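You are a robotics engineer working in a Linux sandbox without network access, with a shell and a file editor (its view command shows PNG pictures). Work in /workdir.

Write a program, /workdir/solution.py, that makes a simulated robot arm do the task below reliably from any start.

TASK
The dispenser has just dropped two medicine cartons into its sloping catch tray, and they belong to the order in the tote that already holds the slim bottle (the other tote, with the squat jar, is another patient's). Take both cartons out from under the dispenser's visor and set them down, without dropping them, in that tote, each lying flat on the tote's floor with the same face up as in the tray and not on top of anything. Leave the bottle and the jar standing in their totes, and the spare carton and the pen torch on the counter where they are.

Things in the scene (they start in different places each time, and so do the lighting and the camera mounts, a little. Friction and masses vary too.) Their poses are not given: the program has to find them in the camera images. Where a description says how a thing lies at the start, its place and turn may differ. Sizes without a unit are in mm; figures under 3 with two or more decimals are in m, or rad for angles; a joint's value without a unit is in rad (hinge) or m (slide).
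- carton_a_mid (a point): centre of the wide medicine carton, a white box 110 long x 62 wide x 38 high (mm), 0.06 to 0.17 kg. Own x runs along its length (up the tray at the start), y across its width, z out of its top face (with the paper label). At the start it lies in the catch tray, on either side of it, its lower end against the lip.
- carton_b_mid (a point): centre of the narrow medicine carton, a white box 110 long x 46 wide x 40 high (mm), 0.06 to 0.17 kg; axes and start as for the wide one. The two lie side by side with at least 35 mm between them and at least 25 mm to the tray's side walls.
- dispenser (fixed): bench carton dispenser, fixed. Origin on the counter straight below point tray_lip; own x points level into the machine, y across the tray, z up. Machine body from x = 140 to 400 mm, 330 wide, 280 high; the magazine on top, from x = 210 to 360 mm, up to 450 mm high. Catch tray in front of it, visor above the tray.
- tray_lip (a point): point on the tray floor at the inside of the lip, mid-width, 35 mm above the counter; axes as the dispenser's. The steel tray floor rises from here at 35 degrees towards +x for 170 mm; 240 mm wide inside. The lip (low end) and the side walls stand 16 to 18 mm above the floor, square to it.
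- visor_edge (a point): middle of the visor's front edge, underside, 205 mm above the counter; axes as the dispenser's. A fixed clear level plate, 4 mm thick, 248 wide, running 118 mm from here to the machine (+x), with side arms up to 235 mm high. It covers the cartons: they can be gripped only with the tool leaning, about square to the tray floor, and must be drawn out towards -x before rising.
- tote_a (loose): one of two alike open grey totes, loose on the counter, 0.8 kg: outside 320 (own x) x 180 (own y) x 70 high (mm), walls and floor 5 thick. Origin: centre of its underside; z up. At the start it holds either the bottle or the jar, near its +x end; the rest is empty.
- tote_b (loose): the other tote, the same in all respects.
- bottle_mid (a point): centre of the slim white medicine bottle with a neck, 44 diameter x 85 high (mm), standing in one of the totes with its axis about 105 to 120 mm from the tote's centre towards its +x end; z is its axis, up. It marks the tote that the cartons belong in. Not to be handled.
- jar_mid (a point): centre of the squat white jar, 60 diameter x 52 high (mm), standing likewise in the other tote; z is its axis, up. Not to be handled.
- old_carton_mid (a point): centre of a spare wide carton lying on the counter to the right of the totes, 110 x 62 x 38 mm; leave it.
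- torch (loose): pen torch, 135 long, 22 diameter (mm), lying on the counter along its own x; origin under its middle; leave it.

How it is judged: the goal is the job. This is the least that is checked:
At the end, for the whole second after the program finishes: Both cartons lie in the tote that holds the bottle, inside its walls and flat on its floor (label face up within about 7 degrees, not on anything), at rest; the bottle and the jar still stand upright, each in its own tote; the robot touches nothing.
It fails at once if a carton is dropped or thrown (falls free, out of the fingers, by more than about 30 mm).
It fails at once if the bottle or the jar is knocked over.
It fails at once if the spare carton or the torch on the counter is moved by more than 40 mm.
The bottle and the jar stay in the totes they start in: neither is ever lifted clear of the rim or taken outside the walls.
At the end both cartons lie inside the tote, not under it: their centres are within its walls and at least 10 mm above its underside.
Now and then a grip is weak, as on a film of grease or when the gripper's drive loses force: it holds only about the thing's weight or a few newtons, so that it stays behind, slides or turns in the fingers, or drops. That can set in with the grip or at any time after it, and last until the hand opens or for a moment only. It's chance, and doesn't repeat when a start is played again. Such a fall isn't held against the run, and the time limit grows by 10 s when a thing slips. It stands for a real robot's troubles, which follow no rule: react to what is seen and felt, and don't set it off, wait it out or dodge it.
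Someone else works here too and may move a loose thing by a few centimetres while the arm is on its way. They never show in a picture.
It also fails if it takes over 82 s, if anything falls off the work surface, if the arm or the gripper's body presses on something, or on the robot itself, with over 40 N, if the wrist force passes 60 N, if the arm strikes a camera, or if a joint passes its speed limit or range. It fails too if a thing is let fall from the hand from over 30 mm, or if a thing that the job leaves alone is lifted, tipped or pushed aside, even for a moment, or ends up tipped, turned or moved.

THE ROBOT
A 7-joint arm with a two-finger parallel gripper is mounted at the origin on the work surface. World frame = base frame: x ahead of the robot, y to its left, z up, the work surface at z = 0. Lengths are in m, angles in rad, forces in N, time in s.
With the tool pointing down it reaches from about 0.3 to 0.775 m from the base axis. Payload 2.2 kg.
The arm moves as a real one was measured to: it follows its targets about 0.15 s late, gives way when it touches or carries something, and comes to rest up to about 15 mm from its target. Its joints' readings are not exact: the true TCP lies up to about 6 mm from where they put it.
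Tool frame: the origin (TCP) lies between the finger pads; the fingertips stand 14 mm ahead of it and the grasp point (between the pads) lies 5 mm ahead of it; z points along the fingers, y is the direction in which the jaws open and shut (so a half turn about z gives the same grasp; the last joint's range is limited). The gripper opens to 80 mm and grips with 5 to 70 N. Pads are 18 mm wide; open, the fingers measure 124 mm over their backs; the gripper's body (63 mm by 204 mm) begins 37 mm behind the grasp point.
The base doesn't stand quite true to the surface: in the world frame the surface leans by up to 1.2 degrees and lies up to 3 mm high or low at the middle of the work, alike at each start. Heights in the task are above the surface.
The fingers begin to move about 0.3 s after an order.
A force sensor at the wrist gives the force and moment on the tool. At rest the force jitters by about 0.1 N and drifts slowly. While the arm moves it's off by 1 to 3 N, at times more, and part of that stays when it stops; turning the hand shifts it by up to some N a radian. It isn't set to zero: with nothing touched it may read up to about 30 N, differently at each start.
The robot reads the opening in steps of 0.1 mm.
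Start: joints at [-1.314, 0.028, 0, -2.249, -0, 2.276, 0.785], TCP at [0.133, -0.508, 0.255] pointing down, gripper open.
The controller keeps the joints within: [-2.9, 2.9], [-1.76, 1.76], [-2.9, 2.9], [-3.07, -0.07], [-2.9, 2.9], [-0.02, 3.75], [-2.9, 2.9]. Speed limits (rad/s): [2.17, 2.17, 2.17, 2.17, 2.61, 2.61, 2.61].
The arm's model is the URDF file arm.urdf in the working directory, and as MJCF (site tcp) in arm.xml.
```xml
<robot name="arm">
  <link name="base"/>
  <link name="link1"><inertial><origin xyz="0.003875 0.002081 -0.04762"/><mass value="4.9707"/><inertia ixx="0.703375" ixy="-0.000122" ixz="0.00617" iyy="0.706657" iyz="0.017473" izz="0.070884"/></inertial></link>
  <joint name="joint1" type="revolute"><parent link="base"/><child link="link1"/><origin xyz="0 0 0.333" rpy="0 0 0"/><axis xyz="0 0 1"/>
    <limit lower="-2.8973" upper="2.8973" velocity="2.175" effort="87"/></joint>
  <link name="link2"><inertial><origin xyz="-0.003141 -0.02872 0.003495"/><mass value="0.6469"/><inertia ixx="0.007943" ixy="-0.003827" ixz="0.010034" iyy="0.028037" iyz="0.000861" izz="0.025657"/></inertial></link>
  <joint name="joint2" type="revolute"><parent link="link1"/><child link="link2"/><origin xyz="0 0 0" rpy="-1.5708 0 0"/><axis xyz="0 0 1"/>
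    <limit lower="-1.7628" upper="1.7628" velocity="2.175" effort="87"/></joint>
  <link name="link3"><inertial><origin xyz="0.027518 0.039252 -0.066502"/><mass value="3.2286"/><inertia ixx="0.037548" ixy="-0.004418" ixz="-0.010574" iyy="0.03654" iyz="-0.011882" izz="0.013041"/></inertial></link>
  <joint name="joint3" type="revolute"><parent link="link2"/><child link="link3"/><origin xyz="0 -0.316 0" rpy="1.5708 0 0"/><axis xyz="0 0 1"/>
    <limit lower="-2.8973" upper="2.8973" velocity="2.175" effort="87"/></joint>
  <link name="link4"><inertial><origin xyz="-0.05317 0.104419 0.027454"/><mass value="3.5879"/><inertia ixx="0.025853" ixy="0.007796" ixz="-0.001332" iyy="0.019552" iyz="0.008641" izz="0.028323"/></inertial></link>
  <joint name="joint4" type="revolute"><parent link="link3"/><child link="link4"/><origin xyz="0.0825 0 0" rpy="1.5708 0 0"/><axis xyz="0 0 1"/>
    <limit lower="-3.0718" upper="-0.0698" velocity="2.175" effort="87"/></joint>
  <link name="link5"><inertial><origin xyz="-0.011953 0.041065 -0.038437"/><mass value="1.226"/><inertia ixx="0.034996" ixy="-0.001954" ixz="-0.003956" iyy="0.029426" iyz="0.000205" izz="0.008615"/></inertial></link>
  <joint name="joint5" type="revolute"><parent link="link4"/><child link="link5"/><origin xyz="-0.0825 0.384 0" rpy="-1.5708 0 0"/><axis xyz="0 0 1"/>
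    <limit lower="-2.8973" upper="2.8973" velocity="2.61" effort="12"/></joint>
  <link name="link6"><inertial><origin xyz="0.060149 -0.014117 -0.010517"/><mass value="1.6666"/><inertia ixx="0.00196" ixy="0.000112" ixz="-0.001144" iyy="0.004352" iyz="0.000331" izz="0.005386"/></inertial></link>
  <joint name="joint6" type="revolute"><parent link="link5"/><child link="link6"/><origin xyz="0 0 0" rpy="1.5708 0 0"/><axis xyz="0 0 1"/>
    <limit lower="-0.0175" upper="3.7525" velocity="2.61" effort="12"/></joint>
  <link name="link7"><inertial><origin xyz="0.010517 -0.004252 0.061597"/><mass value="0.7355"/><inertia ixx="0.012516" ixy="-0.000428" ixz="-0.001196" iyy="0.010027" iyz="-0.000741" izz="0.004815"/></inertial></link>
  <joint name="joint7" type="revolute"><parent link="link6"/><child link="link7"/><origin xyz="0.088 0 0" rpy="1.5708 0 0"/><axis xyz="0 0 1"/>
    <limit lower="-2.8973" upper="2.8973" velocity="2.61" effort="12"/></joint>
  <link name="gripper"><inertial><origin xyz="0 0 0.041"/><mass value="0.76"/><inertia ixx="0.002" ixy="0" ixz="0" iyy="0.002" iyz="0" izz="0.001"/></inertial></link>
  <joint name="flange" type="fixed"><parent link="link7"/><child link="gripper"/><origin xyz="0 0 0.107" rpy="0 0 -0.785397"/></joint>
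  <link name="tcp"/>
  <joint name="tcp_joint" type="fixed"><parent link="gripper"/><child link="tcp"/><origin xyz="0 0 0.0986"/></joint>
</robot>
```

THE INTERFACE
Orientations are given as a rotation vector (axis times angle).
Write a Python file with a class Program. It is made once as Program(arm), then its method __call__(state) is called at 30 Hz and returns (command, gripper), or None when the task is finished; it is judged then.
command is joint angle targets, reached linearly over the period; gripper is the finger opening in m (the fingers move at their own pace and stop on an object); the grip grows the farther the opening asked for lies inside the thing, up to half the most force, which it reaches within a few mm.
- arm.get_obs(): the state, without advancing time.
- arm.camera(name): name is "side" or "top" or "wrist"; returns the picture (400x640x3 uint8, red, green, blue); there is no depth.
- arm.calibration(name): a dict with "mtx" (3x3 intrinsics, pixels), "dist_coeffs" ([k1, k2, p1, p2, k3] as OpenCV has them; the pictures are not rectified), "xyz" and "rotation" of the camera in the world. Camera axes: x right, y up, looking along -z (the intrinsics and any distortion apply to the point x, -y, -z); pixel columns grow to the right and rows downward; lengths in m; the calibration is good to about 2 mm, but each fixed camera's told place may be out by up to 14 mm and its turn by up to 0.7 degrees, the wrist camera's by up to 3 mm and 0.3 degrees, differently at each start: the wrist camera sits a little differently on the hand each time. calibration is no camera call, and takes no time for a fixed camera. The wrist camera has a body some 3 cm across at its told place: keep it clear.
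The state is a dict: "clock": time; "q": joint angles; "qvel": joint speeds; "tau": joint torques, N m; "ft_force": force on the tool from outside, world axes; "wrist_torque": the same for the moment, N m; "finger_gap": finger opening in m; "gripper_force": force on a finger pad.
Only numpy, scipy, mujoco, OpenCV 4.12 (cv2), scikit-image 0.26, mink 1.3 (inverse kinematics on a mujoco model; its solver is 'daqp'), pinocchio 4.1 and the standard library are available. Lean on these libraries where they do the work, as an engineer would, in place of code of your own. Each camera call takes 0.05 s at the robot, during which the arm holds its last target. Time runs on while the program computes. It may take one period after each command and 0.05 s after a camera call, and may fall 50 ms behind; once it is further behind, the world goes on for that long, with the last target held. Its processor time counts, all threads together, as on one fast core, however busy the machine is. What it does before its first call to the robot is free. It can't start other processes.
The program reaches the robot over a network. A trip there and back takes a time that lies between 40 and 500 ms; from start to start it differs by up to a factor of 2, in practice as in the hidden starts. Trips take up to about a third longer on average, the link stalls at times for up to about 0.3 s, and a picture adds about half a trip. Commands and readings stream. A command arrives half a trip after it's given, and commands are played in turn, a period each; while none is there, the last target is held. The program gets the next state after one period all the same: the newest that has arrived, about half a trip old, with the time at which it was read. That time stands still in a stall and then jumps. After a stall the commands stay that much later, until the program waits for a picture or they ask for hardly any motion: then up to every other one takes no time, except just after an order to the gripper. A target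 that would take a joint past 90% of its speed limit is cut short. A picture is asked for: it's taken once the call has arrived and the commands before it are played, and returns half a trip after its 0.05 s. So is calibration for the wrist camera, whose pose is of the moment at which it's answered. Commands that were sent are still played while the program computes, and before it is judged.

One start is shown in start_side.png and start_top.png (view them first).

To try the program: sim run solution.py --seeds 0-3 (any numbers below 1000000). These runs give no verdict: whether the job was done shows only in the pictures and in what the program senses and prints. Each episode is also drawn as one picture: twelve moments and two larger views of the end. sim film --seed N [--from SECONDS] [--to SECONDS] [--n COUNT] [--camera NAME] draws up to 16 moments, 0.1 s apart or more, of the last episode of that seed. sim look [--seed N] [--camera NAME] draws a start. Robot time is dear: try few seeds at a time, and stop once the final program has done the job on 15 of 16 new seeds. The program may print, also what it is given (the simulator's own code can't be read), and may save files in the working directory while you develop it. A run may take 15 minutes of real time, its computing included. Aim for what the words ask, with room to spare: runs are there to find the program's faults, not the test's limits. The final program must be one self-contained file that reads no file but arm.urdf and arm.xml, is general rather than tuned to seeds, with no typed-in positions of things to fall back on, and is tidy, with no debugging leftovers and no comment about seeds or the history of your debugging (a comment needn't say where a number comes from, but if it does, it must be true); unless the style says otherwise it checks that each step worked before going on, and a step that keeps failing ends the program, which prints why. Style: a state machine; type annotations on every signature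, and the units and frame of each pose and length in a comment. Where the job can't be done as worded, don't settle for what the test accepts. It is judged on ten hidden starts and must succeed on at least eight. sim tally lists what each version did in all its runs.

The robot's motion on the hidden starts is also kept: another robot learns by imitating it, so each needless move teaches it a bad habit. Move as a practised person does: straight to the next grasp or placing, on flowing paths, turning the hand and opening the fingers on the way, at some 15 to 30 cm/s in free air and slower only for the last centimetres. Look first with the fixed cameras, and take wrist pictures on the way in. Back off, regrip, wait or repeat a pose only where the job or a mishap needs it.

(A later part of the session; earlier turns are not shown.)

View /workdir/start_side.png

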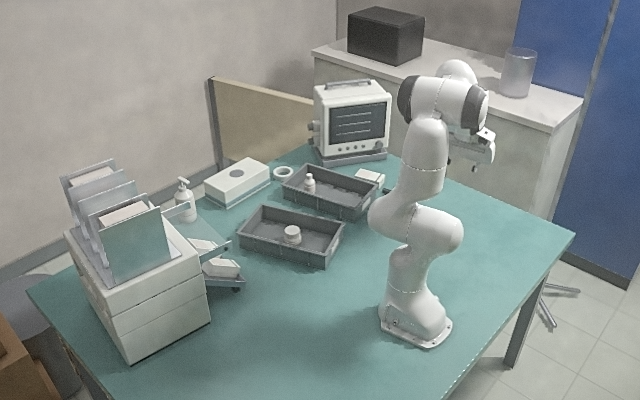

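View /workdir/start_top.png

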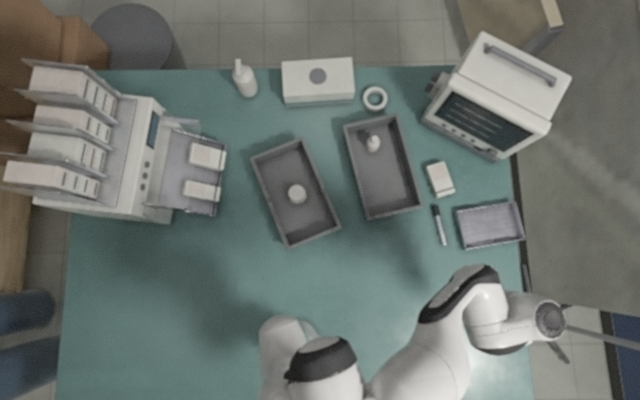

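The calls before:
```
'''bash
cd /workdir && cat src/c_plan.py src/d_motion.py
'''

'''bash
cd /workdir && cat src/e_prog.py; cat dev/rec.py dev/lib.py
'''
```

```text
# ---------------------------------------------------------------------------------------------
# Choosing places in the tote
#
# A spot is a row (x, y, yaw, offset): a carton's centre (m) and heading (rad) in the tote's
# frame, and where the fingers hold it along its own x (m).
# ---------------------------------------------------------------------------------------------

SOFTNESS = 0.004  # m: a spot's cost falls by 1/e for each such step of clearance
WRIST_RANGE = 2.6  # rad, for the last joint
RELEASE_GAP = 0.003  # m that each finger opens at the least


class Surroundings(NamedTuple):
    tote: Array  # pose
    bottle: Array  # m, x and y in the tote's frame
    laid: Sequence[tuple[Array, Array]]  # spot and size of each carton that is in the tote
    elbow_room: Array  # m from each map cell to the nearest thing that isn't a tote; negative inside one
    wrist: float  # rad: the last joint's angle from which the hand should turn little


def along_spot(spots: Array, x: Array | float, y: float = 0.0) -> Array:
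    """Points x, y (m) of each carton's frame, as x, y, yaw in the tote's."""
    c, s = np.cos(spots[..., 2]), np.sin(spots[..., 2])
    return np.stack([spots[..., 0] + x * c - y * s, spots[..., 1] + x * s + y * c, spots[..., 2]], -1)


def seen_from(boxes: Array, points: Array) -> tuple[Array, Array]:
    """How far (m) points lie from the boxes' centres, along and across each box."""
    dx, dy = points[..., 0] - boxes[..., 0], points[..., 1] - boxes[..., 1]
    c, s = np.cos(boxes[..., 2]), np.sin(boxes[..., 2])
    return np.abs(dx * c + dy * s), np.abs(dy * c - dx * s)


def gap_to_point(boxes: Array, half: Sequence[float], point: Array) -> Array:
    along, across = seen_from(boxes, point)
    return np.hypot(np.maximum(along - half[0], 0), np.maximum(across - half[1], 0))


def gaps_to_walls(boxes: Array, half: Sequence[float]) -> list[Array]:
    c, s = np.abs(np.cos(boxes[..., 2])), np.abs(np.sin(boxes[..., 2]))
    return [TOTE_INSIDE[0] - np.abs(boxes[..., 0]) - half[0] * c - half[1] * s,
            TOTE_INSIDE[1] - np.abs(boxes[..., 1]) - half[0] * s - half[1] * c]


def gap_between(a: Array, half_a: Sequence[float], b: Array, half_b: Sequence[float]) -> Array:
    c, s = np.abs(np.cos(a[..., 2] - b[..., 2])), np.abs(np.sin(a[..., 2] - b[..., 2]))
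    gaps = []
    for box, own, other, half in ((a, half_a, b, half_b), (b, half_b, a, half_a)):
        along, across = seen_from(box, other)
        gaps += [along - own[0] - half[0] * c - half[1] * s, across - own[1] - half[0] * s - half[1] * c]
    return np.max(gaps, 0)


def gaps_to_carton(spots: Array, size: Array, other: Array, other_size: Array) -> list[Array]:
    """Clearances (m) of a carton, and of the fingers that let go of it, from one laid earlier."""
    fingers = (FINGER_HALF_WIDTH, size[1] / 2 + FINGERTIP_THICKNESS + RELEASE_GAP)
    return [gap_between(spots, size / 2, other, other_size / 2),
            gap_between(along_spot(spots, spots[..., 3]), fingers, other, other_size / 2) + RELEASE_GAP]


def clearances(spots: Array, size: Array, around: Surroundings) -> list[Array]:
    """Clearances (m) of the carton, the fingers and the gripper's body. Those from the bottle are
    counted 2 mm short, as it must not even be brushed."""
    hand = along_spot(spots, spots[..., 3])
    fingers = (FINGER_HALF_WIDTH, size[1] / 2 + FINGER_THICKNESS)
    gaps = gaps_to_walls(spots, size / 2) + gaps_to_walls(hand, fingers)
    gaps += [gap_to_point(spots, size / 2, around.bottle) - BOTTLE_RADIUS - 0.002,
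             gap_to_point(hand, fingers, around.bottle) - BOTTLE_RADIUS - 0.002,
             gap_to_point(hand, HAND_HALF, around.bottle) - CAP_RADIUS - 0.002]
    for other, other_size in around.laid:
        gaps += gaps_to_carton(spots, size, other, other_size)
    return gaps


def crowding(gaps: Sequence[Array]) -> Array:
    return sum(np.exp(np.minimum(-gap / SOFTNESS, 20)) for gap in gaps)


def wrist_angle(position: Array, tool_yaw: Array | float) -> Array:
    """The last joint's angle (rad) with the tool straight down at a position (m, world)."""
    return wrap(np.pi / 4 + np.arctan2(position[..., 1], position[..., 0]) - tool_yaw)


def spot_costs(spots: Array, size: Array, around: Surroundings) -> Array:
    def in_world(x: float, y: float) -> Array:
        return along_spot(spots, spots[:, 3] + x, y)[:, :2] @ around.tote[:2, :2].T + around.tote[:2, 3]

    cost = crowding(clearances(spots, size, around))
    # The camera and the ends of the gripper's body may reach out of the tote, towards other things.
    for x, y in ((-CAMERA_REACH - CAMERA_RADIUS, 0), *product(span(HAND_HALF[0], 0.06), (-HAND_HALF[1], HAND_HALF[1]))):
        cells = (in_world(x, y) - (MAP_X[0], MAP_Y[0])) / MAP_CELL
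        room = map_coordinates(around.elbow_room, cells.T, order=1, mode="nearest")
        cost += 0.1 * np.clip(1 - room / 0.02, 0, 2) ** 2
    position = in_world(0, 0)
    wrist = wrist_angle(position, yaw_of(around.tote) + spots[:, 2] + np.pi)
    radius = np.linalg.norm(position, axis=1)
    cost += 100 * ((np.abs(wrist) > WRIST_RANGE) | (radius > REACH - 0.03) | (radius < 0.31))
    return cost + 0.02 * np.abs(wrist - around.wrist) + 0.02 * np.abs(np.sin(2 * spots[:, 2]))


def best_spots(size: Array, offsets: Sequence[float], around: Surroundings) -> tuple[Array, Array]:
    """A varied choice of good spots for one carton, and their costs."""
    spots = np.stack(grid(span(0.125, 0.005), span(0.052, 0.004), np.radians(np.arange(0, 360, 10)), offsets), 1)
    spots = spots[np.min(gaps_to_walls(spots, size / 2), 0) > 0]
    spots = spots[np.min(clearances(spots, size, around), 0) > -0.002]
    costs = spot_costs(spots, size, around) + 0.08 * (spots[:, 3] != offsets[0])
    order = np.argsort(costs)
    kinds = np.floor(np.c_[spots[:, 0] / 0.01, spots[:, 1] / 0.02, (spots[:, 2] + 0.01) % np.pi / 0.17]) @ (1, 1e2, 1e4)
    keep = order[np.unique(kinds[order], return_index=True)[1]]
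    keep = keep[np.argsort(costs[keep])[:350]]
    return spots[keep], costs[keep]


def choose_spot(size: Array, offsets: Sequence[float], next_size: Array | None,
                around: Surroundings) -> tuple[Array, float] | None:
    """The best spot for a carton that also leaves a good one for the next, and its least
    clearance (m). None if there is no room."""
    sizes = [size] if next_size is None else [size, next_size]
    choices = [best_spots(s, o, around) for s, o in zip(sizes, (offsets, GRIP_OFFSETS))]
    if any(len(costs) == 0 for _, costs in choices):
        return None
    if next_size is None:
        plan = choices[0][0][:1]
    else:
        (first, first_costs), (second, second_costs) = choices
        pairs = first_costs[:, None] + second_costs + crowding(
            gaps_to_carton(second[None], next_size, first[:, None], size))
        i, j = np.unravel_index(pairs.argmin(), pairs.shape)
        plan = np.array([first[i], second[j]])
    random = np.random.default_rng(0)
    for scale in (1.0, 0.7, 0.5, 0.3, 0.2):  # polish between the grid's points
        plans = plan + scale * random.normal(size=(300, *plan.shape)) * (0.002, 0.002, 0.04, 0)
        plans[0] = plan
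        costs = sum(spot_costs(plans[:, k], s, around) for k, s in enumerate(sizes))
        if next_size is not None:
            costs += crowding(gaps_to_carton(plans[:, 1], next_size, plans[:, 0], size))
        plan = plans[costs.argmin()]
    return plan[0], float(np.min(clearances(plan[0], size, around)))


# ---------------------------------------------------------------------------------------------
# Choosing a grip
# ---------------------------------------------------------------------------------------------

class Block(NamedTuple):
    """A box that the hand must keep out of."""
    frame: Array  # pose
    low: Sequence[float] | Array  # m, opposite corners in that frame
    high: Sequence[float] | Array


def tote_blocks(tote: Array) -> list[Block]:
    (x, y), (far_x, far_y) = TOTE_INSIDE, TOTE_RIM
    return [Block(tote @ level_pose(0, 0, turn), low, (far_x, far_y, TOTE_HEIGHT))
            for turn in (0, np.pi) for low in ((x, -far_y, 0), (-far_x, y, 0))]


def dispenser_blocks(dispenser: Array) -> list[Block]:
    tray, y, wall = dispenser @ TRAY, TRAY_HALF_WIDTH, TRAY_WALL
    return [Block(dispenser, *VISOR),
            Block(dispenser, (MACHINE_FRONT, -MACHINE_HALF_WIDTH, 0), (0.4, MACHINE_HALF_WIDTH, MACHINE_HEIGHT)),
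            Block(tray, (-wall, -y, -0.03), (0.17, y, 0)), Block(tray, (-wall, -y, 0), (0, y, LIP_HEIGHT)),
            *(Block(tray, (0, side, 0), (0.17, side + wall, TRAY_WALL_HEIGHT)) for side in (-y - wall, y))]


def vessel_block(base: Array, shape: Sequence[tuple[float, float]]) -> Block:
    radius = shape[0][1]
    return Block(base, (-radius, -radius, 0), (radius, radius, shape[-1][0]))


def hand_points(opening: float) -> Array:
    """Points (m, tool frame) over the parts of the hand, camera and wrist that might meet something."""
    x, z, share, side = grid(span(FINGER_HALF_WIDTH, 0.01), np.linspace(-0.032, FINGERTIP, 7), (0, 0.5, 1), (-1, 1))
    thickness = np.interp(z, (-0.02, 0), (FINGER_THICKNESS, FINGERTIP_THICKNESS))
    body = np.stack(grid(span(HAND_HALF[0], 0.009), span(HAND_HALF[1], 0.009), (-0.032, -0.065, -0.098)), 1)
    camera = np.stack(grid(*[span(CAMERA_RADIUS, 0.01)] * 3), 1) + (CAMERA_REACH, 0, -0.078)
    turn, back = grid(np.linspace(0, 2 * np.pi, 24), (-0.1, -0.13, -0.16))
    wrist = np.c_[0.045 * np.cos(turn), 0.045 * np.sin(turn), back]
    return np.vstack([np.c_[x, side * (opening / 2 + share * thickness), z], body, camera, wrist])


def hand_clearance(tool: Array, opening: float, blocks: Sequence[Block]) -> float:
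    """The least distance (m) between the hand and the blocks as it comes in along its fingers."""
    points = np.vstack([transform(tool @ pose((0, 0, -back)), hand_points(opening)) for back in (0, 0.02, 0.06, 0.11)])
    least = points[:, 2].min() - TOTE_FLOOR
    for block in blocks:
        local = transform(inv(block.frame), points)
        outside = np.maximum(block.low - local, local - block.high)
        least = min(least, (np.linalg.norm(np.maximum(outside, 0), axis=1) + np.minimum(outside.max(1), 0)).min())
    return float(least)


def choose_grip(carton: Array, size: Array, offset: float, blocks: Sequence[Block]) -> tuple[Array, float] | None:
    """The tool's pose in a carton's frame and the opening (m) to come in with: at the wished offset
    (m) and square to the carton, unless that is blocked. None if every way is."""
    best, least = None, 0.0005
    for lean, place, slack in product((0, 0.17, -0.17), (offset, 0.0, -0.018, 0.018), (0.02, 0.01)):
        grip = tool_on_carton(size, place) @ pose((0, 0, PAD_CENTRE), (0, lean, 0)) @ pose((0, 0, -PAD_CENTRE))
        opening = min(size[1] + slack, MAX_OPENING)
        clearance = hand_clearance(carton @ grip, opening, blocks)
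        if clearance > 0.004:
            return grip, opening
        if clearance > least:
            best, least = (grip, opening), clearance
    return best


# ---------------------------------------------------------------------------------------------
# Moving the arm
# ---------------------------------------------------------------------------------------------

PERIOD = 1 / 30  # s
FREE_SPEED, NEAR_SPEED, TOUCH_SPEED = 0.28, 0.12, 0.028  # m/s of the TCP
JOINT_SPEEDS = np.array([0.9, 0.9, 0.9, 0.9, 1.4, 1.2, 1.4])  # rad/s
BLEND = np.hanning(19)[1:-1] / np.hanning(19).sum()  # rounds a path's corners over about 0.6 s

# What to add to the joint readings to get the true angles (rad), from wrist pictures of the same
# things taken in many postures.
JOINT_OFFSETS = np.radians([0, 0, 0, 0, 1.2, -0.6, 0.3])

# The arm's controller acts as springs and dampers in the joints and at the TCP. These values,
# in SI units, were fitted to how the arm follows its targets.
JOINT_STIFFNESS, JOINT_DAMPING = np.diag([38, 36, 48, 26, 45, 29, 10]), np.diag([4, 6.5, 4.5, 4.5, 4, 2, 0.9])
TCP_STIFFNESS, TCP_DAMPING = np.diag([640, 640, 640, 16, 16, 16]), np.diag([26, 26, 26, 2, 2, 2])
JOINT_FRICTION = np.array([0.78, 1.0, 0.67, 0.85, 1.05, 1.1, 0.5])  # N m
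JOINT_BIAS = np.array([-0.2, -1.1, 0.0, 0.65, 0.2, 0.0, 0.0])  # N m


class Waypoint(NamedTuple):
    tool: Array  # pose of the TCP
    speed: float  # m/s on the way to it
    posture: Array | None = None  # joint angles (rad) near which to reach it; by default the last


class Unreachable(Exception):
    pass


class Kinematics:
    def __init__(self) -> None:
        self.model = mujoco.MjModel.from_xml_path("arm.xml")
        self.arm = mink.Configuration(self.model)
        self.task = mink.FrameTask("tcp", "site", position_cost=1.0, orientation_cost=0.3)
        self.limits = [mink.ConfigurationLimit(self.model, min_distance_from_limits=0.12)]

    def tool(self, q: Array) -> Array:
        self.arm.update(q)
        return self.arm.get_transform_frame_to_world("tcp", "site").as_matrix()

    def jacobian(self, q: Array) -> Array:
        """In the tool's frame."""
        self.arm.update(q)
        return self.arm.get_frame_jacobian("tcp", "site")

    def inertia_torque(self, q: Array, acceleration: Array) -> Array:
        self.arm.update(q)
        torque = np.zeros(7)
        mujoco.mj_makeM(self.model, self.arm.data)
        mujoco.mj_mulM(self.model, self.arm.data, torque, acceleration)
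        return torque

    def approach(self, tool: Array, near: Array, damping: float, rounds: int) -> Array:
        """Joint angles that come close to a tool pose; damping keeps them close to near."""
        self.arm.update(near)
        self.task.set_target(mink.SE3.from_matrix(tool))
        for _ in range(rounds):
            step = mink.solve_ik(self.arm, [self.task], 1.0, "daqp", damping=damping, limits=self.limits)
            self.arm.integrate_inplace(step / max(1.0, np.abs(step).max() / 0.3), 1.0)
        return self.arm.q.copy()

    def solve(self, tool: Array, near: Array) -> Array:
        q = self.approach(tool, self.approach(tool, near, 5e-3, 8), 1e-4, 15)
        if np.abs(self.task.compute_error(self.arm) * (1, 1, 1, 0.2, 0.2, 0.2)).max() > 5e-4:
            raise Unreachable(f"the arm can't put its tool at {tool[:3, 3].round(3)} m")
        return q

    def leg(self, start: Array, goal: Waypoint) -> Array:
        """Joint angles, one row per period, that take the TCP to a waypoint at an even speed. It
        moves evenly in height, bearing and distance from the base axis, and turns on the way."""
        end = self.solve(goal.tool, start if goal.posture is None else goal.posture)
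        ends = np.array([self.tool(start)[:3, 3], goal.tool[:3, 3]])
        polar = np.c_[np.hypot(ends[:, 0], ends[:, 1]), np.arctan2(ends[:, 1], ends[:, 0]), ends[:, 2]]
        length = np.linalg.norm((polar[1] - polar[0]) * (1, polar[:, 0].mean(), 1))
        shares = np.linspace(0, 1, 2 + int(max(length / 0.04, np.abs(end - start).max() / 0.25)))
        knots = [start]
        for share in shares[1:-1]:
            near = start + share * (end - start)
            radius, bearing, z = polar[0] + share * (polar[1] - polar[0])
            tool = self.tool(near)
            tool[:3, 3] = radius * np.cos(bearing), radius * np.sin(bearing), z
            knots.append(self.approach(tool, near, 5e-3, 3))
        knots = np.array([*knots, end])
        fastest = (np.abs(np.diff(knots, axis=0)) / JOINT_SPEEDS).max() * (len(shares) - 1)
        ticks = np.linspace(0, 1, 1 + max(1, round(max(length / goal.speed, fastest) / PERIOD)))[1:]
        return np.stack([np.interp(ticks, shares, column) for column in knots.T], 1)

    def path(self, start: Array, waypoints: Sequence[Waypoint]) -> Array:
        """One flowing motion from rest to rest past the waypoints."""
        half = len(BLEND) // 2
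        rows = [np.tile(start, (half, 1))]
        for waypoint in waypoints:
            rows.append(self.leg(rows[-1][-1], waypoint))
        rows.append(np.tile(rows[-1][-1], (half - 1, 1)))
        return convolve1d(np.vstack(rows), BLEND, axis=0, mode="nearest")


class Servo:
    """Turns wanted joint angles into targets that make up for the soft arm's lag and friction."""

    def __init__(self, kinematics: Kinematics, q: Array) -> None:
        self.kinematics = kinematics
        self.wanted = deque([q] * 20, maxlen=20)  # the newest last; the arm is somewhere along these
        self.sliding = np.zeros(7)  # -1 to 1: the way each joint last moved
        self.sag = np.zeros(7)  # N m: the load that the model leaves out, learnt on the way

    def stop_at(self, q: Array) -> None:
        self.wanted.extend([q] * 20)
        self.sliding[:] = 0

    def target(self, wanted: Array, q: Array, qvel: Array, learn: bool) -> Array:
        step, last_step = wanted - self.wanted[-1], self.wanted[-1] - self.wanted[-2]
        self.wanted.append(wanted)
        jacobian = self.kinematics.jacobian(wanted)
        stiffness = JOINT_STIFFNESS + jacobian.T @ TCP_STIFFNESS @ jacobian
        damping = JOINT_DAMPING + jacobian.T @ TCP_DAMPING @ jacobian
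        self.sliding += (np.sign(step) - self.sliding) * (1 - np.exp(-np.abs(step) / 0.001))
        if learn:  # straying from the recent path is an error; being late along it is not
            trail = np.array(self.wanted)[:-3]
            errors = np.linspace(trail[:-1], trail[1:], 9).reshape(-1, 7) - q
            error = errors[((errors @ stiffness) * errors).sum(1).argmin()]
            rate = 1.8 / (1 + (max(np.abs(qvel).max(), np.abs(step).max() / PERIOD) / 0.3) ** 2)
            self.sag = np.clip(self.sag + rate * PERIOD * stiffness @ error, -2, 2)
        torque = (self.kinematics.inertia_torque(wanted, (step - last_step) / PERIOD ** 2) + damping @ step / PERIOD
                  + JOINT_FRICTION * self.sliding + JOINT_BIAS + self.sag)
        return wanted + np.linalg.solve(stiffness, torque)
```

```text
# ---------------------------------------------------------------------------------------------
# The job
# ---------------------------------------------------------------------------------------------

GOOD_FIT = 0.75  # support from which a thing counts as found
BUMP_FORCE, TOUCH_FORCE, PRESS_FORCE = 10.0, 4.0, 14.0  # N
FIRM_GRIP = 15.0  # N on a pad
MAX_TRIES = 4
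FLAT = np.radians(5)
PRESSABLE = np.radians(12)  # a carton turned this far in the fingers can still be pressed level

HOVER_HEIGHT = 0.16  # m: with the TCP this high, a held carton passes over the bottle
# Where the tray is looked at from: the TCP's x and z (m) in the tray's frame, clear of the visor.
TRAY_VIEW_X, TRAY_VIEW_Z = 0.025, 0.165
INTO_TRAY = pose(rotvec=(0, np.pi, 0))  # the tool square to the tray's floor, in the tray's frame


class Step(Enum):
    SURVEY = auto()  # find the totes, the bottle and the dispenser from above
    LOOK_IN_TRAY = auto()  # go to the tray and find the cartons
    GRASP = auto()
    CARRY = auto()  # take the carton to where the wrist camera sees the tote
    LAY = auto()  # choose its place and lower it until it touches
    RELEASE = auto()
    SET_ASIDE = auto()  # put a carton that has turned in the fingers on the counter, to grip it anew
    SEARCH = auto()  # find a carton that got away
    INSPECT = auto()  # look closely at a carton that isn't in its place in the tray
    LEAVE = auto()
    DONE = auto()


class Outcome(Enum):
    ARRIVED = auto()
    TOUCHED = auto()
    LOST_CARTON = auto()


class GiveUp(Exception):
    pass


@dataclass
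class Carton:
    name: str
    size: Array  # m
    in_tray: bool = True
    pose: Array | None = None  # where it was last seen lying, or where it left the hand
    in_hand: Array | None = None  # its pose in the tool's frame while it is held
    goal: Array | None = None  # the spot in the tote that it is meant for
    spot: Array | None = None  # where it lies in the tote, once it does


Doing = Generator[Array, None, Any]  # yields the joint angles (rad) wanted in each period


def upright_posture(tool: Array) -> Array:
    """Joint angles (rad) near those of a plain downward pose."""
    bearing = np.arctan2(tool[1, 3], tool[0, 3])
    return np.array([bearing, 0.2, 0, -2.2, 0, 2.4, np.clip(wrist_angle(tool[:3, 3], yaw_of(tool)), -2.75, 2.75)])


def leaning_posture(tool: Array) -> Array:
    """Joint angles (rad) near those of a pose at the tray: the forearm is rolled, as the last joint
    alone can't turn the camera away from the visor."""
    return np.array([np.arctan2(tool[1, 3], tool[0, 3]) - 0.1, 0.3, 0.1, -2.3, 1.4, 2.8, 1.9])


class Program:
    def __init__(self, arm: Any) -> None:
        self.arm = arm
        self.kinematics = Kinematics()
        self.cartons = [Carton("wide", WIDE_SIZE), Carton("narrow", NARROW_SIZE)]
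        self.failures: Counter[tuple[Step, str]] = Counter()
        self.step = Step.SURVEY
        self.opening = MAX_OPENING  # m, as ordered
        self.forces: deque[Array] = deque(maxlen=18)  # N, world axes
        self.way_out: list[Waypoint] = []  # leads clear of what the hand is in; starts the next move
        self.poor_viewpoints: list[Array] = []  # m, world: TCP positions from which the tote wasn't made out
        self.state: State = arm.get_obs()
        self.servo = Servo(self.kinematics, self.q)
        self.wrist_calibration: dict[str, Any] = {}
        self.mount = np.eye(4)  # the wrist camera in the tool's frame
        self.dispenser = np.eye(4)
        self.tote = np.eye(4)  # the one with the bottle
        self.other_tote = np.eye(4)
        self.bottle = np.zeros(2)  # m, x and y in the tote's frame
        self.jar = np.eye(4)
        self.elbow_room = np.zeros(MAP_POINTS.shape[:2])  # m, see Surroundings
        self.job = self.run()

    def __call__(self, state: State) -> Command | None:
        fresh = state["clock"] > self.state["clock"]
        self.state = state
        self.forces.append(np.asarray(state["ft_force"]))
        wanted = next(self.job, None)
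        if wanted is None:
            return None
        learn = fresh and np.linalg.norm(self.push()) < TOUCH_FORCE
        return self.servo.target(wanted, self.q, self.state["qvel"], learn) - JOINT_OFFSETS, self.opening

    def run(self) -> Doing:
        steps: dict[Step, Callable[[], Doing]] = {
            Step.SURVEY: self.survey, Step.LOOK_IN_TRAY: self.look_in_tray, Step.GRASP: self.grasp,
            Step.CARRY: self.carry, Step.LAY: self.lay, Step.RELEASE: self.release,
            Step.SET_ASIDE: self.set_aside, Step.SEARCH: self.search, Step.INSPECT: self.inspect,
            Step.LEAVE: self.leave}
        try:
            while self.step is not Step.DONE:
                self.step = yield from steps[self.step]()
        except (GiveUp, Unreachable) as reason:
            print(f"Gave up in {self.step.name} at {self.state['clock']:.1f} s: {reason}")
        else:
            print(f"Both cartons lie in the bottle's tote after {self.state['clock']:.1f} s.")

    def retry(self, reason: str, then: Step) -> Step:
        """Note that the present step failed, and go on with another unless it keeps failing."""
        key = self.step, self.carton.name
        self.failures[key] += 1
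        if self.failures[key] >= MAX_TRIES:
            raise GiveUp(f"{reason} (failure {MAX_TRIES} of this step)")
        print(f"{self.state['clock']:.1f} s, {self.step.name}: {reason}")
        return then

    # -- What is known ------------------------------------------------------------------------

    @property
    def q(self) -> Array:
        return np.asarray(self.state["q"]) + JOINT_OFFSETS

    @property
    def tool(self) -> Array:
        return self.kinematics.tool(self.q)

    @property
    def to_do(self) -> list[Carton]:
        return [carton for carton in self.cartons if carton.spot is None]

    @property
    def carton(self) -> Carton:
        """The one that is being dealt with."""
        return (self.to_do or self.cartons)[0]

    def push(self) -> Array:
        """The force (N, world axes) that has come on the tool within the last half second."""
        forces = np.array(self.forces)
        return np.median(forces[-3:], axis=0) - np.median(forces[:6], axis=0)

    def resistance(self) -> float:
        """The push (N) against the hand's motion; from other sides it counts for a third."""
        heading = (self.kinematics.tool(self.servo.wanted[-1]) - self.kinematics.tool(self.servo.wanted[-10]))[:3, 3]
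        push = self.push()
        return max(-push @ heading / (np.linalg.norm(heading) + 1e-5), np.linalg.norm(push) / 3)

    def carton_lost(self) -> bool:
        return self.carton.in_hand is not None and self.state["finger_gap"] < self.carton.size[1] - 0.005

    def depth_at_dispenser(self, points: Array) -> Array:
        """How far (m) TCP positions (m, world) lie within the zone where a turning hand might hit the visor."""
        local = transform(inv(self.dispenser), points)
        return np.where(np.abs(local[..., 1]) < 0.3, np.maximum(local[..., 0] + 0.11, 0), 0.0)

    def room_at(self, points: Array) -> Array:
        """The distance (m) from points (m, world) to the things that stood on the counter, totes aside."""
        cells = (points[:, :2] - (MAP_X[0], MAP_Y[0])) / MAP_CELL
        return map_coordinates(self.elbow_room, cells.T, order=1, mode="nearest")

    def obstacles(self) -> list[Block]:
        blocks = [*dispenser_blocks(self.dispenser), *tote_blocks(self.tote), *tote_blocks(self.other_tote),
                  vessel_block(self.tote @ pose((*self.bottle, TOTE_FLOOR)), BOTTLE_SHAPE), vessel_block(self.jar, JAR_SHAPE)]
        return blocks + [Block(other.pose, -other.size / 2, other.size / 2) for other in self.cartons
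                         if other is not self.carton and other.pose is not None]

    def surroundings(self, wrist: float) -> Surroundings:
        laid = [(carton.spot, carton.size) for carton in self.cartons if carton.spot is not None]
        return Surroundings(self.tote, self.bottle, laid, self.elbow_room, wrist)

    def best_spot(self, offsets: Sequence[float], wrist: float) -> Array:
        """Where the present carton should go, given how it may be held and the last joint's angle."""
        next_size = self.to_do[1].size if len(self.to_do) > 1 else None
        choice = choose_spot(self.carton.size, offsets, next_size, self.surroundings(wrist))
        if choice is None or choice[1] < 0.001:
            raise GiveUp(f"no room in the tote for the {self.carton.name} carton")
        return choice[0]

    def lying_at(self, carton: Carton, spot: Array) -> Array:
        """A carton's pose when it lies at a spot."""
        return self.tote @ level_pose(*spot[:3], z=TOTE_FLOOR + carton.size[2] / 2)

    def spot_of(self, carton: Carton, seen: Array) -> Array | None:
        """The spot of a carton that is seen at this pose, if that is flat on the tote's floor."""
        lying = inv(self.tote) @ seen
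        if (tilt_of(lying) > FLAT or abs(lying[2, 3] - TOTE_FLOOR - carton.size[2] / 2) > 0.009
                or (np.abs(lying[:2, 3]) > TOTE_INSIDE).any()):
            return None
        return np.array([*lying[:2, 3], yaw_of(lying), 0])

    # -- Looking ------------------------------------------------------------------------------

    def told_view(self, name: str) -> View:
        image, calibration = self.arm.camera(name), self.arm.calibration(name)
        return View(image, calibration, pose(calibration["xyz"], calibration["rotation"]) @ pose(rotvec=(np.pi, 0, 0)))

    def wrist_view(self) -> View:
        image = self.arm.camera("wrist")
        self.state = self.arm.get_obs()
        return View(image, self.wrist_calibration, self.tool @ self.mount)

    def hide_fingers(self, view: View) -> View:
        for finger in finger_bodies(self.state["finger_gap"]):
            view.hide(transform(self.tool, finger))
        return view

    def check_laid(self, view: View) -> None:
        """Keep up with a carton in the tote, which may have been moved with it or within it."""
        view.look_into(self.tote)
        for carton in self.cartons:
            if carton.spot is not None:
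                carton.pose = self.lying_at(carton, carton.spot)
                if fit_carton(view, carton.size, carton.pose, STANDING, (4, 3, 2)).evidence < 0:
                    fit = find_stray_carton(view, carton.size, lambda points: points[:, 2] < TOTE_HEIGHT)
                    if fit is not None and fit.support > GOOD_FIT:
                        fit = refit_carton(view, carton.size, fit.pose, [self.tote[2, 3] + TOTE_FLOOR])
                        if (spot := self.spot_of(carton, fit.pose)) is not None:
                            carton.pose, carton.spot = fit.pose, spot
                self.note("laid", spot=carton.spot*[1000,1000,57.3,1], ev=fit_carton(view, carton.size, carton.pose, STANDING, (4, 3, 2)).evidence)

    def tote_viewpoint(self, start: Array, goal: Array) -> Array:
        """The tool pose, nearest to the way from start to goal (tool poses), from which the wrist
        camera sees the bottle and the tote's rim past the held carton."""
        view = View(np.zeros((400, 640, 3), np.uint8), self.wrist_calibration, self.mount)  # in the tool's frame
        half = self.carton.size / 2
        for body in [*finger_bodies(2 * half[1]), transform(self.carton.in_hand, box_corners(-half, half))]:
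            view.hide(body)
        x, y, z = grid(span(0.2, 0.025), span(0.2, 0.025), (0.18, 0.21, 0.25))
        tools = pose(np.c_[x, y, z - goal[2, 3]]) @ goal
        totes = inv(tools) @ self.tote
        rim = view.sees(view.project(transform(totes, TOTE_EDGES.point)))
        sides = TOTE_EDGES.along[:, 0] != 0
        things = [box_corners((*self.bottle - 0.03, 0.04), (*self.bottle + 0.03, TOTE_FLOOR + BOTTLE_HEIGHT))]
        if self.poor_viewpoints:
            things += [transform(level_pose(*other.spot[:3]), rectangle(other.size / 2, other.size[2]))
                       for other in self.cartons if other.spot is not None]
        unseen = (sum(1 - view.sees(view.project(transform(totes, corners))).mean(1) for corners in things)
                  + np.maximum(1 - rim[:, sides].mean(1) / 0.45, 0) + 2 * np.maximum(1 - rim[:, ~sides].mean(1) / 0.25, 0))
        points = tools[:, :3, 3]
        way = np.linalg.norm(points - start[:3, 3], axis=1) + 1.2 * np.linalg.norm(points - goal[:3, 3], axis=1)
        radius = np.linalg.norm(points[:, :2], axis=1)
        barred = ((self.depth_at_dispenser(points) > 0) | (radius < 0.34) | (radius > 0.68)
                  | (np.abs(wrist_angle(points, yaw_of(goal)) - wrist_angle(goal[:3, 3], yaw_of(goal))) > 1)
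                  | (np.abs(wrist_angle(points, yaw_of(goal))) > WRIST_RANGE + 0.1))
        for tried in self.poor_viewpoints:
            barred |= np.linalg.norm(points - tried, axis=1) < 0.07
        thoroughness = 2.0 if self.poor_viewpoints else 0.6  # m of detour that a full view is worth
        return tools[(way + thoroughness * unseen + 10 * barred).argmin()]

    # -- Moving -------------------------------------------------------------------------------

    def move(self, *waypoints: Waypoint, limit: Callable[[], float] = lambda: BUMP_FORCE,
             opening_on_arrival: float | None = None) -> Doing:
        """Go by way of the waypoints and come to rest. Stop early if the hand meets more than
        limit() N, or loses its carton. Returns the Outcome."""
        path = self.kinematics.path(self.servo.wanted[-1], [*self.way_out, *waypoints])
        self.way_out = []
        self.forces = deque([self.forces[-1]], maxlen=self.forces.maxlen)
        for tick in range(len(path) + 20):
            if self.resistance() > limit():
                self.servo.stop_at(self.q)
                return Outcome.TOUCHED
            if self.carton_lost():
                self.carton.pose = self.tool @ self.carton.in_hand
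                for at in tick - 1 + np.cumsum(np.linspace(1, 0, 10)):  # brake along the path
                    yield np.array([np.interp(at, np.arange(len(path)), column) for column in path.T])
                return Outcome.LOST_CARTON
            if opening_on_arrival is not None and tick == len(path) - 5:  # the fingers are slow to start
                self.opening = opening_on_arrival
            if tick >= len(path) and np.abs(self.state["qvel"]).max() < 0.025:
                break
            yield path[min(tick, len(path) - 1)]
        return Outcome.ARRIVED

    def work_fingers(self, opening: float) -> Doing:
        """Order an opening (m), and wait until the fingers have moved and stopped."""
        self.opening, start, gaps = opening, self.state["finger_gap"], {}
        for _ in range(60):
            yield self.servo.wanted[-1]
            gaps[self.state["clock"]] = self.state["finger_gap"]
            recent = list(gaps.values())[-3:]
            if len(recent) == 3 and np.ptp(recent) < 0.0003 and abs(recent[-1] - start) > 0.002:
< truncated lines 289-376 >
...dispenser = find_tray(view, self.dispenser)
        if dispenser.support < GOOD_FIT:
            return self.retry("can't see the tray", Step.LOOK_IN_TRAY)
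        self.dispenser = dispenser.pose
        waiting = [other for other in self.to_do if other.in_tray]
        fits = find_cartons_in_tray(view, self.dispenser, [other.size for other in waiting])
        self.note("tray", d=p6(self.dispenser), ds=dispenser.support, c=[p6(inv(self.dispenser @ TRAY) @ f.pose)[:4] for f in fits], cs=[round(f.support,2) for f in fits])
        for other, fit in zip(waiting, fits):
            if fit.support > GOOD_FIT:
                other.pose = fit.pose
        if fits[0].support > GOOD_FIT:
            return Step.GRASP
        if self.failures[self.step, carton.name] or self.failures[Step.CARRY, carton.name]:
            carton.in_tray, carton.pose = False, self.dispenser
        return self.retry(f"the {carton.name} carton isn't in its place in the tray",
                          Step.LOOK_IN_TRAY if carton.in_tray else Step.SEARCH)

    def plan_grip(self) -> tuple[Array, float]:
        """The tool's pose in the carton's frame, and the opening (m), that suit its place in the tote."""
        carton = self.carton
        carton.goal = self.best_spot(GRIP_OFFSETS, WRIST_RANGE)
        choice = choose_grip(carton.pose, carton.size, carton.goal[3], self.obstacles())
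        if choice is None:
            raise GiveUp(f"the fingers can't get at the {carton.name} carton where it lies")
        return choice

    def grasp(self) -> Doing:
        carton, width = self.carton, self.carton.size[1]
        grip, opening = self.plan_grip()
        tool, look_again = carton.pose @ grip, Step.LOOK_IN_TRAY if carton.in_tray else Step.INSPECT
        self.opening, squeeze = opening, width - 0.03
        outcome = yield from self.move(Waypoint(tool @ pose((0, 0, -0.04)), 0.2), Waypoint(tool, 0.08),
                                       limit=lambda: 0.6 * BUMP_FORCE, opening_on_arrival=squeeze)
        if outcome is not Outcome.ARRIVED:
            self.opening = opening
            self.withdraw()
            return self.retry(f"a finger met something at the {carton.name} carton", look_again)
        yield from self.work_fingers(squeeze)
        if abs(self.state["finger_gap"] - width) < 0.004 and self.state["gripper_force"] < FIRM_GRIP:
            self.retry(f"the grip on the {carton.name} carton is weak", Step.GRASP)
            yield from self.work_fingers(width + 2 * RELEASE_GAP)
            yield from self.work_fingers(squeeze)
        if abs(self.state["finger_gap"] - width) > 0.004:
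            yield from self.work_fingers(opening)
            self.withdraw()
            return self.retry(f"missed the {carton.name} carton", look_again)
        carton.in_hand = inv(grip)
        if self.depth_at_dispenser(tool[:3, 3]) > 0.07:  # up over the lip, then out from under the visor
            up_tray, _, off_tray = (self.dispenser @ TRAY)[:3, :3].T
            self.way_out = [Waypoint(pose(0.002 * up_tray + 0.055 * off_tray) @ tool, NEAR_SPEED),
                            Waypoint(pose(-0.045 * up_tray + 0.14 * off_tray) @ tool, 0.22)]
        else:
            self.withdraw()
            self.way_out.append(Waypoint(self.clear_of_visor(self.way_out[0].tool), 0.22))
        return Step.CARRY

    def carry(self) -> Doing:
        carton = self.carton
        goal = self.lying_at(carton, carton.goal) @ tool_on_carton(carton.size, carton.goal[3])
        viewpoint = self.tote_viewpoint(self.way_out[-1].tool if self.way_out else self.tool, goal)
        outcome = yield from self.move(Waypoint(viewpoint, FREE_SPEED, upright_posture(viewpoint)))
        if outcome is Outcome.LOST_CARTON:
            return self.after_slip()
        if outcome is Outcome.TOUCHED:
            self.way_out = [Waypoint(self.clear_of_visor(raised(self.tool, 0.02)), NEAR_SPEED)]
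            return self.retry("bumped into something", Step.CARRY)
        carton.in_tray = False
        return Step.LAY

    def lay(self) -> Doing:
        carton, half = self.carton, self.carton.size / 2
        view, viewpoint = self.wrist_view(), self.tool[:3, 3]
        if self.carton_lost():
            carton.pose = self.tool @ carton.in_hand
            return self.after_slip()
        held = find_held_carton(view, self.tool, carton.size, carton.in_hand)
        if held.support < 0.55:
            self.poor_viewpoints.append(viewpoint)
            return self.retry(f"can't make out the {carton.name} carton in the hand", Step.CARRY)
        carton.in_hand = inv(self.tool) @ held.pose
        self.hide_fingers(view).hide(transform(held.pose, box_corners(-half, half)))
        tote = find_tote(view, self.tote)
        bottle = find_bottle(view, tote.pose)
        self.note("lay", held=p6(carton.in_hand), hs=held.support, tote=p6(tote.pose), ts=tote.support, was=self.bottle*1000, bottle=bottle and p6(inv(tote.pose) @ bottle.pose)[:2], bs=bottle and bottle.support)
        turned = tilt_of(carton.in_hand @ INTO_TRAY)
        # The hand must stay upright over the rim, so a slightly turned carton is levelled about the pads.
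        grip = pose(transform(inv(carton.in_hand), (0, 0, PAD_CENTRE)) + (0, 0, PAD_CENTRE), (0, np.pi, 0))
        if turned > PRESSABLE or grip[2, 3] + half[2] < GRIP_HEIGHT - 0.008:
            return self.retry(f"the {carton.name} carton sits badly in the fingers", Step.SET_ASIDE)
        if tote.support < 0.65 or bottle is None:
            self.poor_viewpoints.append(viewpoint)
            return self.retry("can't make out the tote and the bottle", Step.CARRY)
        self.tote, self.bottle, self.poor_viewpoints = tote.pose, (inv(tote.pose) @ bottle.pose)[:2, 3], []
        self.check_laid(view)
        carton.goal = self.best_spot([grip[0, 3]], self.q[6])
        tool = self.lying_at(carton, carton.goal) @ grip
        outcome = yield from self.lower(tool, (half[0] + abs(grip[0, 3])) * np.sin(turned))
        self.note("touch", out=outcome, spot=carton.goal*[1000,1000,57.3,1000], err=p6(inv(tool) @ self.tool), push=self.push())
        if outcome is Outcome.LOST_CARTON:
            return self.after_slip()
        if self.tool[2, 3] > tool[2, 3] + 0.006:
            self.poor_viewpoints.append(viewpoint)
            self.withdraw()
            return self.retry(f"the {carton.name} carton met something on its way down", Step.CARRY)
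        return Step.RELEASE

    def release(self) -> Doing:
        carton = self.carton
        expected, carton.in_hand = carton.in_hand, None
        yield from self.work_fingers(carton.size[1] + 2 * RELEASE_GAP + 0.002)
        view = self.wrist_view()
        view.look_into(self.tote)
        fit = find_held_carton(view, self.tool, carton.size, expected)
        self.note("release", lying=p6(inv(self.tote) @ fit.pose), sup=fit.support)
        self.withdraw()
        spot = self.spot_of(carton, fit.pose) if fit.support > 0.6 else None
        if spot is None:
            carton.pose = self.lying_at(carton, carton.goal)
            return self.retry(f"the {carton.name} carton doesn't seem to lie flat", Step.INSPECT)
        carton.pose, carton.spot = fit.pose, spot
        return Step.LOOK_IN_TRAY if self.to_do else Step.LEAVE

    def set_aside(self) -> Doing:
        carton, here = self.carton, self.tool
        points = MAP_POINTS[::3, ::3].reshape(-1, 3)
        room = self.room_at(points)
        for tote in (self.tote, self.other_tote):
            beyond = np.abs(transform(inv(tote), points)[:, :2]) - TOTE_RIM
            room = np.minimum(room, np.linalg.norm(np.maximum(beyond, 0), axis=1) - 0.01)
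        radius = np.linalg.norm(points[:, :2], axis=1)
        merit = np.minimum(room, 0.13) - 0.05 * np.linalg.norm(points - here[:3, 3], axis=1)
        merit[(radius < 0.35) | (radius > 0.65) | (self.depth_at_dispenser(points) > 0) | (room < 0.08)] = -np.inf
        for (x, y, _), turn in product(points[np.argsort(-merit)[:min(8, np.isfinite(merit).sum())]], (0, 0.8, -0.8, 1.6, -1.6)):
            lying = level_pose(x, y, yaw_of(here @ carton.in_hand) + turn, self.tote[2, 3] + carton.size[2] / 2)
            tool = lying @ inv(carton.in_hand)
            if hand_clearance(tool, MAX_OPENING, self.obstacles()) > 0.015:
                with suppress(Unreachable):
                    if (yield from self.lower(tool)) is Outcome.LOST_CARTON:
                        return self.after_slip()
                    break
        else:
            raise GiveUp(f"no free place on the counter to grip the {carton.name} carton anew")
        if self.tool[2, 3] > tool[2, 3] + 0.015:
            self.withdraw()
            return self.retry(f"the {carton.name} carton met something on its way down", Step.CARRY)
        carton.pose, carton.in_hand = lying, None
        yield from self.work_fingers(carton.size[1] + 0.016)
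        self.withdraw()
        return Step.INSPECT

    def search(self) -> Doing:
        carton = self.carton
        attempt = self.failures[self.step, carton.name]
        shift = (0.12 if attempt else 0.0) * np.array([np.cos(2.1 * attempt), np.sin(2.1 * attempt)])
        x, y = carton.pose[:2, 3] + shift
        viewpoint = self.clear_of_visor(level_pose(x, y, yaw_of(self.tool), 0.25) @ pose(rotvec=(np.pi, 0, 0)))
        viewpoint[:2, 3] *= np.clip(radius := np.linalg.norm(viewpoint[:2, 3]), 0.36, 0.66) / radius
        yield from self.move(Waypoint(viewpoint, FREE_SPEED, self.posture_for(viewpoint)))
        view = self.hide_fingers(self.wrist_view())
        for other in self.cartons:
            if other is not carton and other.pose is not None:
                view.hide(transform(other.pose, box_corners(-other.size / 2, other.size / 2)))

        def allowed(points: Array) -> Array:  # not where the spare carton, or another thing, has been all along
            return (self.room_at(points) > 0) | (self.depth_at_dispenser(points) > 0)

        fit = find_stray_carton(view, carton.size, allowed)
        if fit: self.note("search", at=p6(fit.pose), sup=fit.support, ev=fit.evidence, up=label_up(view, carton.size, fit.pose))
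        if fit is None or fit.support < 0.65 or not label_up(view, carton.size, fit.pose):
            return self.retry(f"can't find the {carton.name} carton lying label up", Step.SEARCH)
        carton.pose = fit.pose
        tote = find_tote(view, self.tote)
        if tote.support > 0.8 and tote.evidence > 400:
            self.tote = tote.pose
        return Step.INSPECT

    def inspect(self) -> Doing:
        carton = self.carton
        choice = choose_grip(carton.pose, carton.size, 0.0, self.obstacles())
        viewpoint = carton.pose @ (choice[0] if choice else tool_on_carton(carton.size, 0.0)) @ pose((0, 0, -0.11))
        viewpoint = viewpoint if choice else self.clear_of_visor(viewpoint)
        posture = self.posture_for(viewpoint)
        outcome = yield from self.move(Waypoint(self.clear_of_visor(viewpoint), FREE_SPEED, posture),
                                       Waypoint(viewpoint, NEAR_SPEED))
        if outcome is not Outcome.ARRIVED:
            self.withdraw()
            return self.retry("bumped into something", Step.SEARCH)
        view = self.hide_fingers(self.wrist_view())
        fit = refit_carton(view, carton.size, carton.pose, self.tote[2, 3] + np.array([0, TOTE_FLOOR]))
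        self.note("inspect", at=p6(fit.pose), sup=fit.support, up=label_up(view, carton.size, fit.pose))
        if fit.support < 0.6 or not label_up(view, carton.size, fit.pose):
            return self.retry(f"can't make out the {carton.name} carton", Step.SEARCH)
        carton.pose, spot = fit.pose, self.spot_of(carton, fit.pose)
        if spot is None:
            return Step.GRASP
        carton.spot = spot  # it lies as it should; leave it there if the other still has room
        if not self.to_do:
            return Step.LEAVE
        choice = choose_spot(self.carton.size, GRIP_OFFSETS, None, self.surroundings(WRIST_RANGE))
        if choice is not None and choice[1] > 0.005:
            return Step.LOOK_IN_TRAY
        carton.spot = None
        return Step.GRASP

    def leave(self) -> Doing:
        if (yield from self.move()) is not Outcome.ARRIVED:
            raise GiveUp("the hand caught on something on its way out of the tote")
        return Step.DONE

    def note(self, *a, **k): pass
import sys,time,pickle,os; sys.path.insert(0,'/workdir')
import numpy as np, solution as S
from scipy.spatial.transform import Rotation as R
np.set_printoptions(precision=1,suppress=True,linewidth=200)
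def p6(T): return np.r_[T[:3,3]*1000,np.degrees(R.from_matrix(T[:3,:3]).as_euler('ZYX'))].round(1)
S.p6=p6
class Arm:
    def __init__(s,a,f): s.a=a;s.f=f;s.p=None
    def get_obs(s): return s.a.get_obs()
    def calibration(s,n):
        c=s.a.calibration(n);pickle.dump(('cal',n,c),s.f);return c
    def camera(s,n):
        im=s.a.camera(n);p=s.p
        pickle.dump(('pic',n,im,s.a.get_obs(),p.step.name,dict(mount=p.mount,tote=p.tote,other=p.other_tote,bottle=p.bottle,disp=p.dispenser,cal=p.wrist_calibration,cartons=[vars(c) for c in p.cartons])),s.f);s.f.flush();return im
class Program(S.Program):
    def __init__(s,arm):
        n='/workdir/data/run_%d.pkl'%time.time_ns();print(os.path.basename(n));s.f=open(n,'wb');a=Arm(arm,s.f);a.p=s;super().__init__(a);s.last=None;s.tl=[]
    def note(s,name,**k): print('  ',name,round(s.state['clock'],1),*[f'{a}={round(b,2) if isinstance(b,float) else b}' for a,b in k.items()])
    def __call__(s,st):
        r=super().__call__(st)
        if s.step!=s.last:s.last=s.step;s.tl.append('%s@%.1f'%(s.step.name[:4],st['clock']))
        pickle.dump(('st',st,s.step.name,s.servo.wanted[-1],r),s.f);s.f.flush()
        if r is None:print(*s.tl)
        return r
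import sys,glob
from common import *
import types
src=''.join(open(f).read() for f in sorted(glob.glob('/workdir/src/*.py')))
open('/workdir/solution.py','w').write(src.rstrip()+'\n')
sys.path.insert(0,'/workdir')
from solution import *
def mkview(im,cal):
    v=View(im,cal,pose(cal['xyz'],cal['rotation'])@np.diag([1,-1,-1,1]));v.im=im;return v
def draw(im,v,edges,T,col=(0,0,255),f=1):
    for p in v.project(transform(T,edges.point)):
        if abs(p).max()<3000:cv2.circle(im,tuple((((p+.5)*f-.5)*16).astype(int)),int(12*f),col,-1,cv2.LINE_AA,4)
def big(im,f): return cv2.resize(np.ascontiguousarray(im[:,:,::-1]),None,fx=f,fy=f,interpolation=cv2.INTER_CUBIC)
def p6(T): return np.r_[T[:3,3]*1000,np.degrees(R.from_matrix(T[:3,:3]).as_euler('ZYX'))].round(1)
def load(f):
    out=[];h=open(f,'rb')
    while 1:
        try:out.append(pickle.load(h))
        except Exception:return out
def runs(): return sorted(glob.glob('/workdir/data/run_*.pkl'))
K=Kinematics()
def wview(p):
    _,n,im,st,step,k=p;tool=K.tool(st['q']+JOINT_OFFSETS);v=View(im,k['cal'],tool@k['mount'])
    for b in finger_bodies(st['finger_gap']):v.hide(transform(tool,b))
    return v,tool
```

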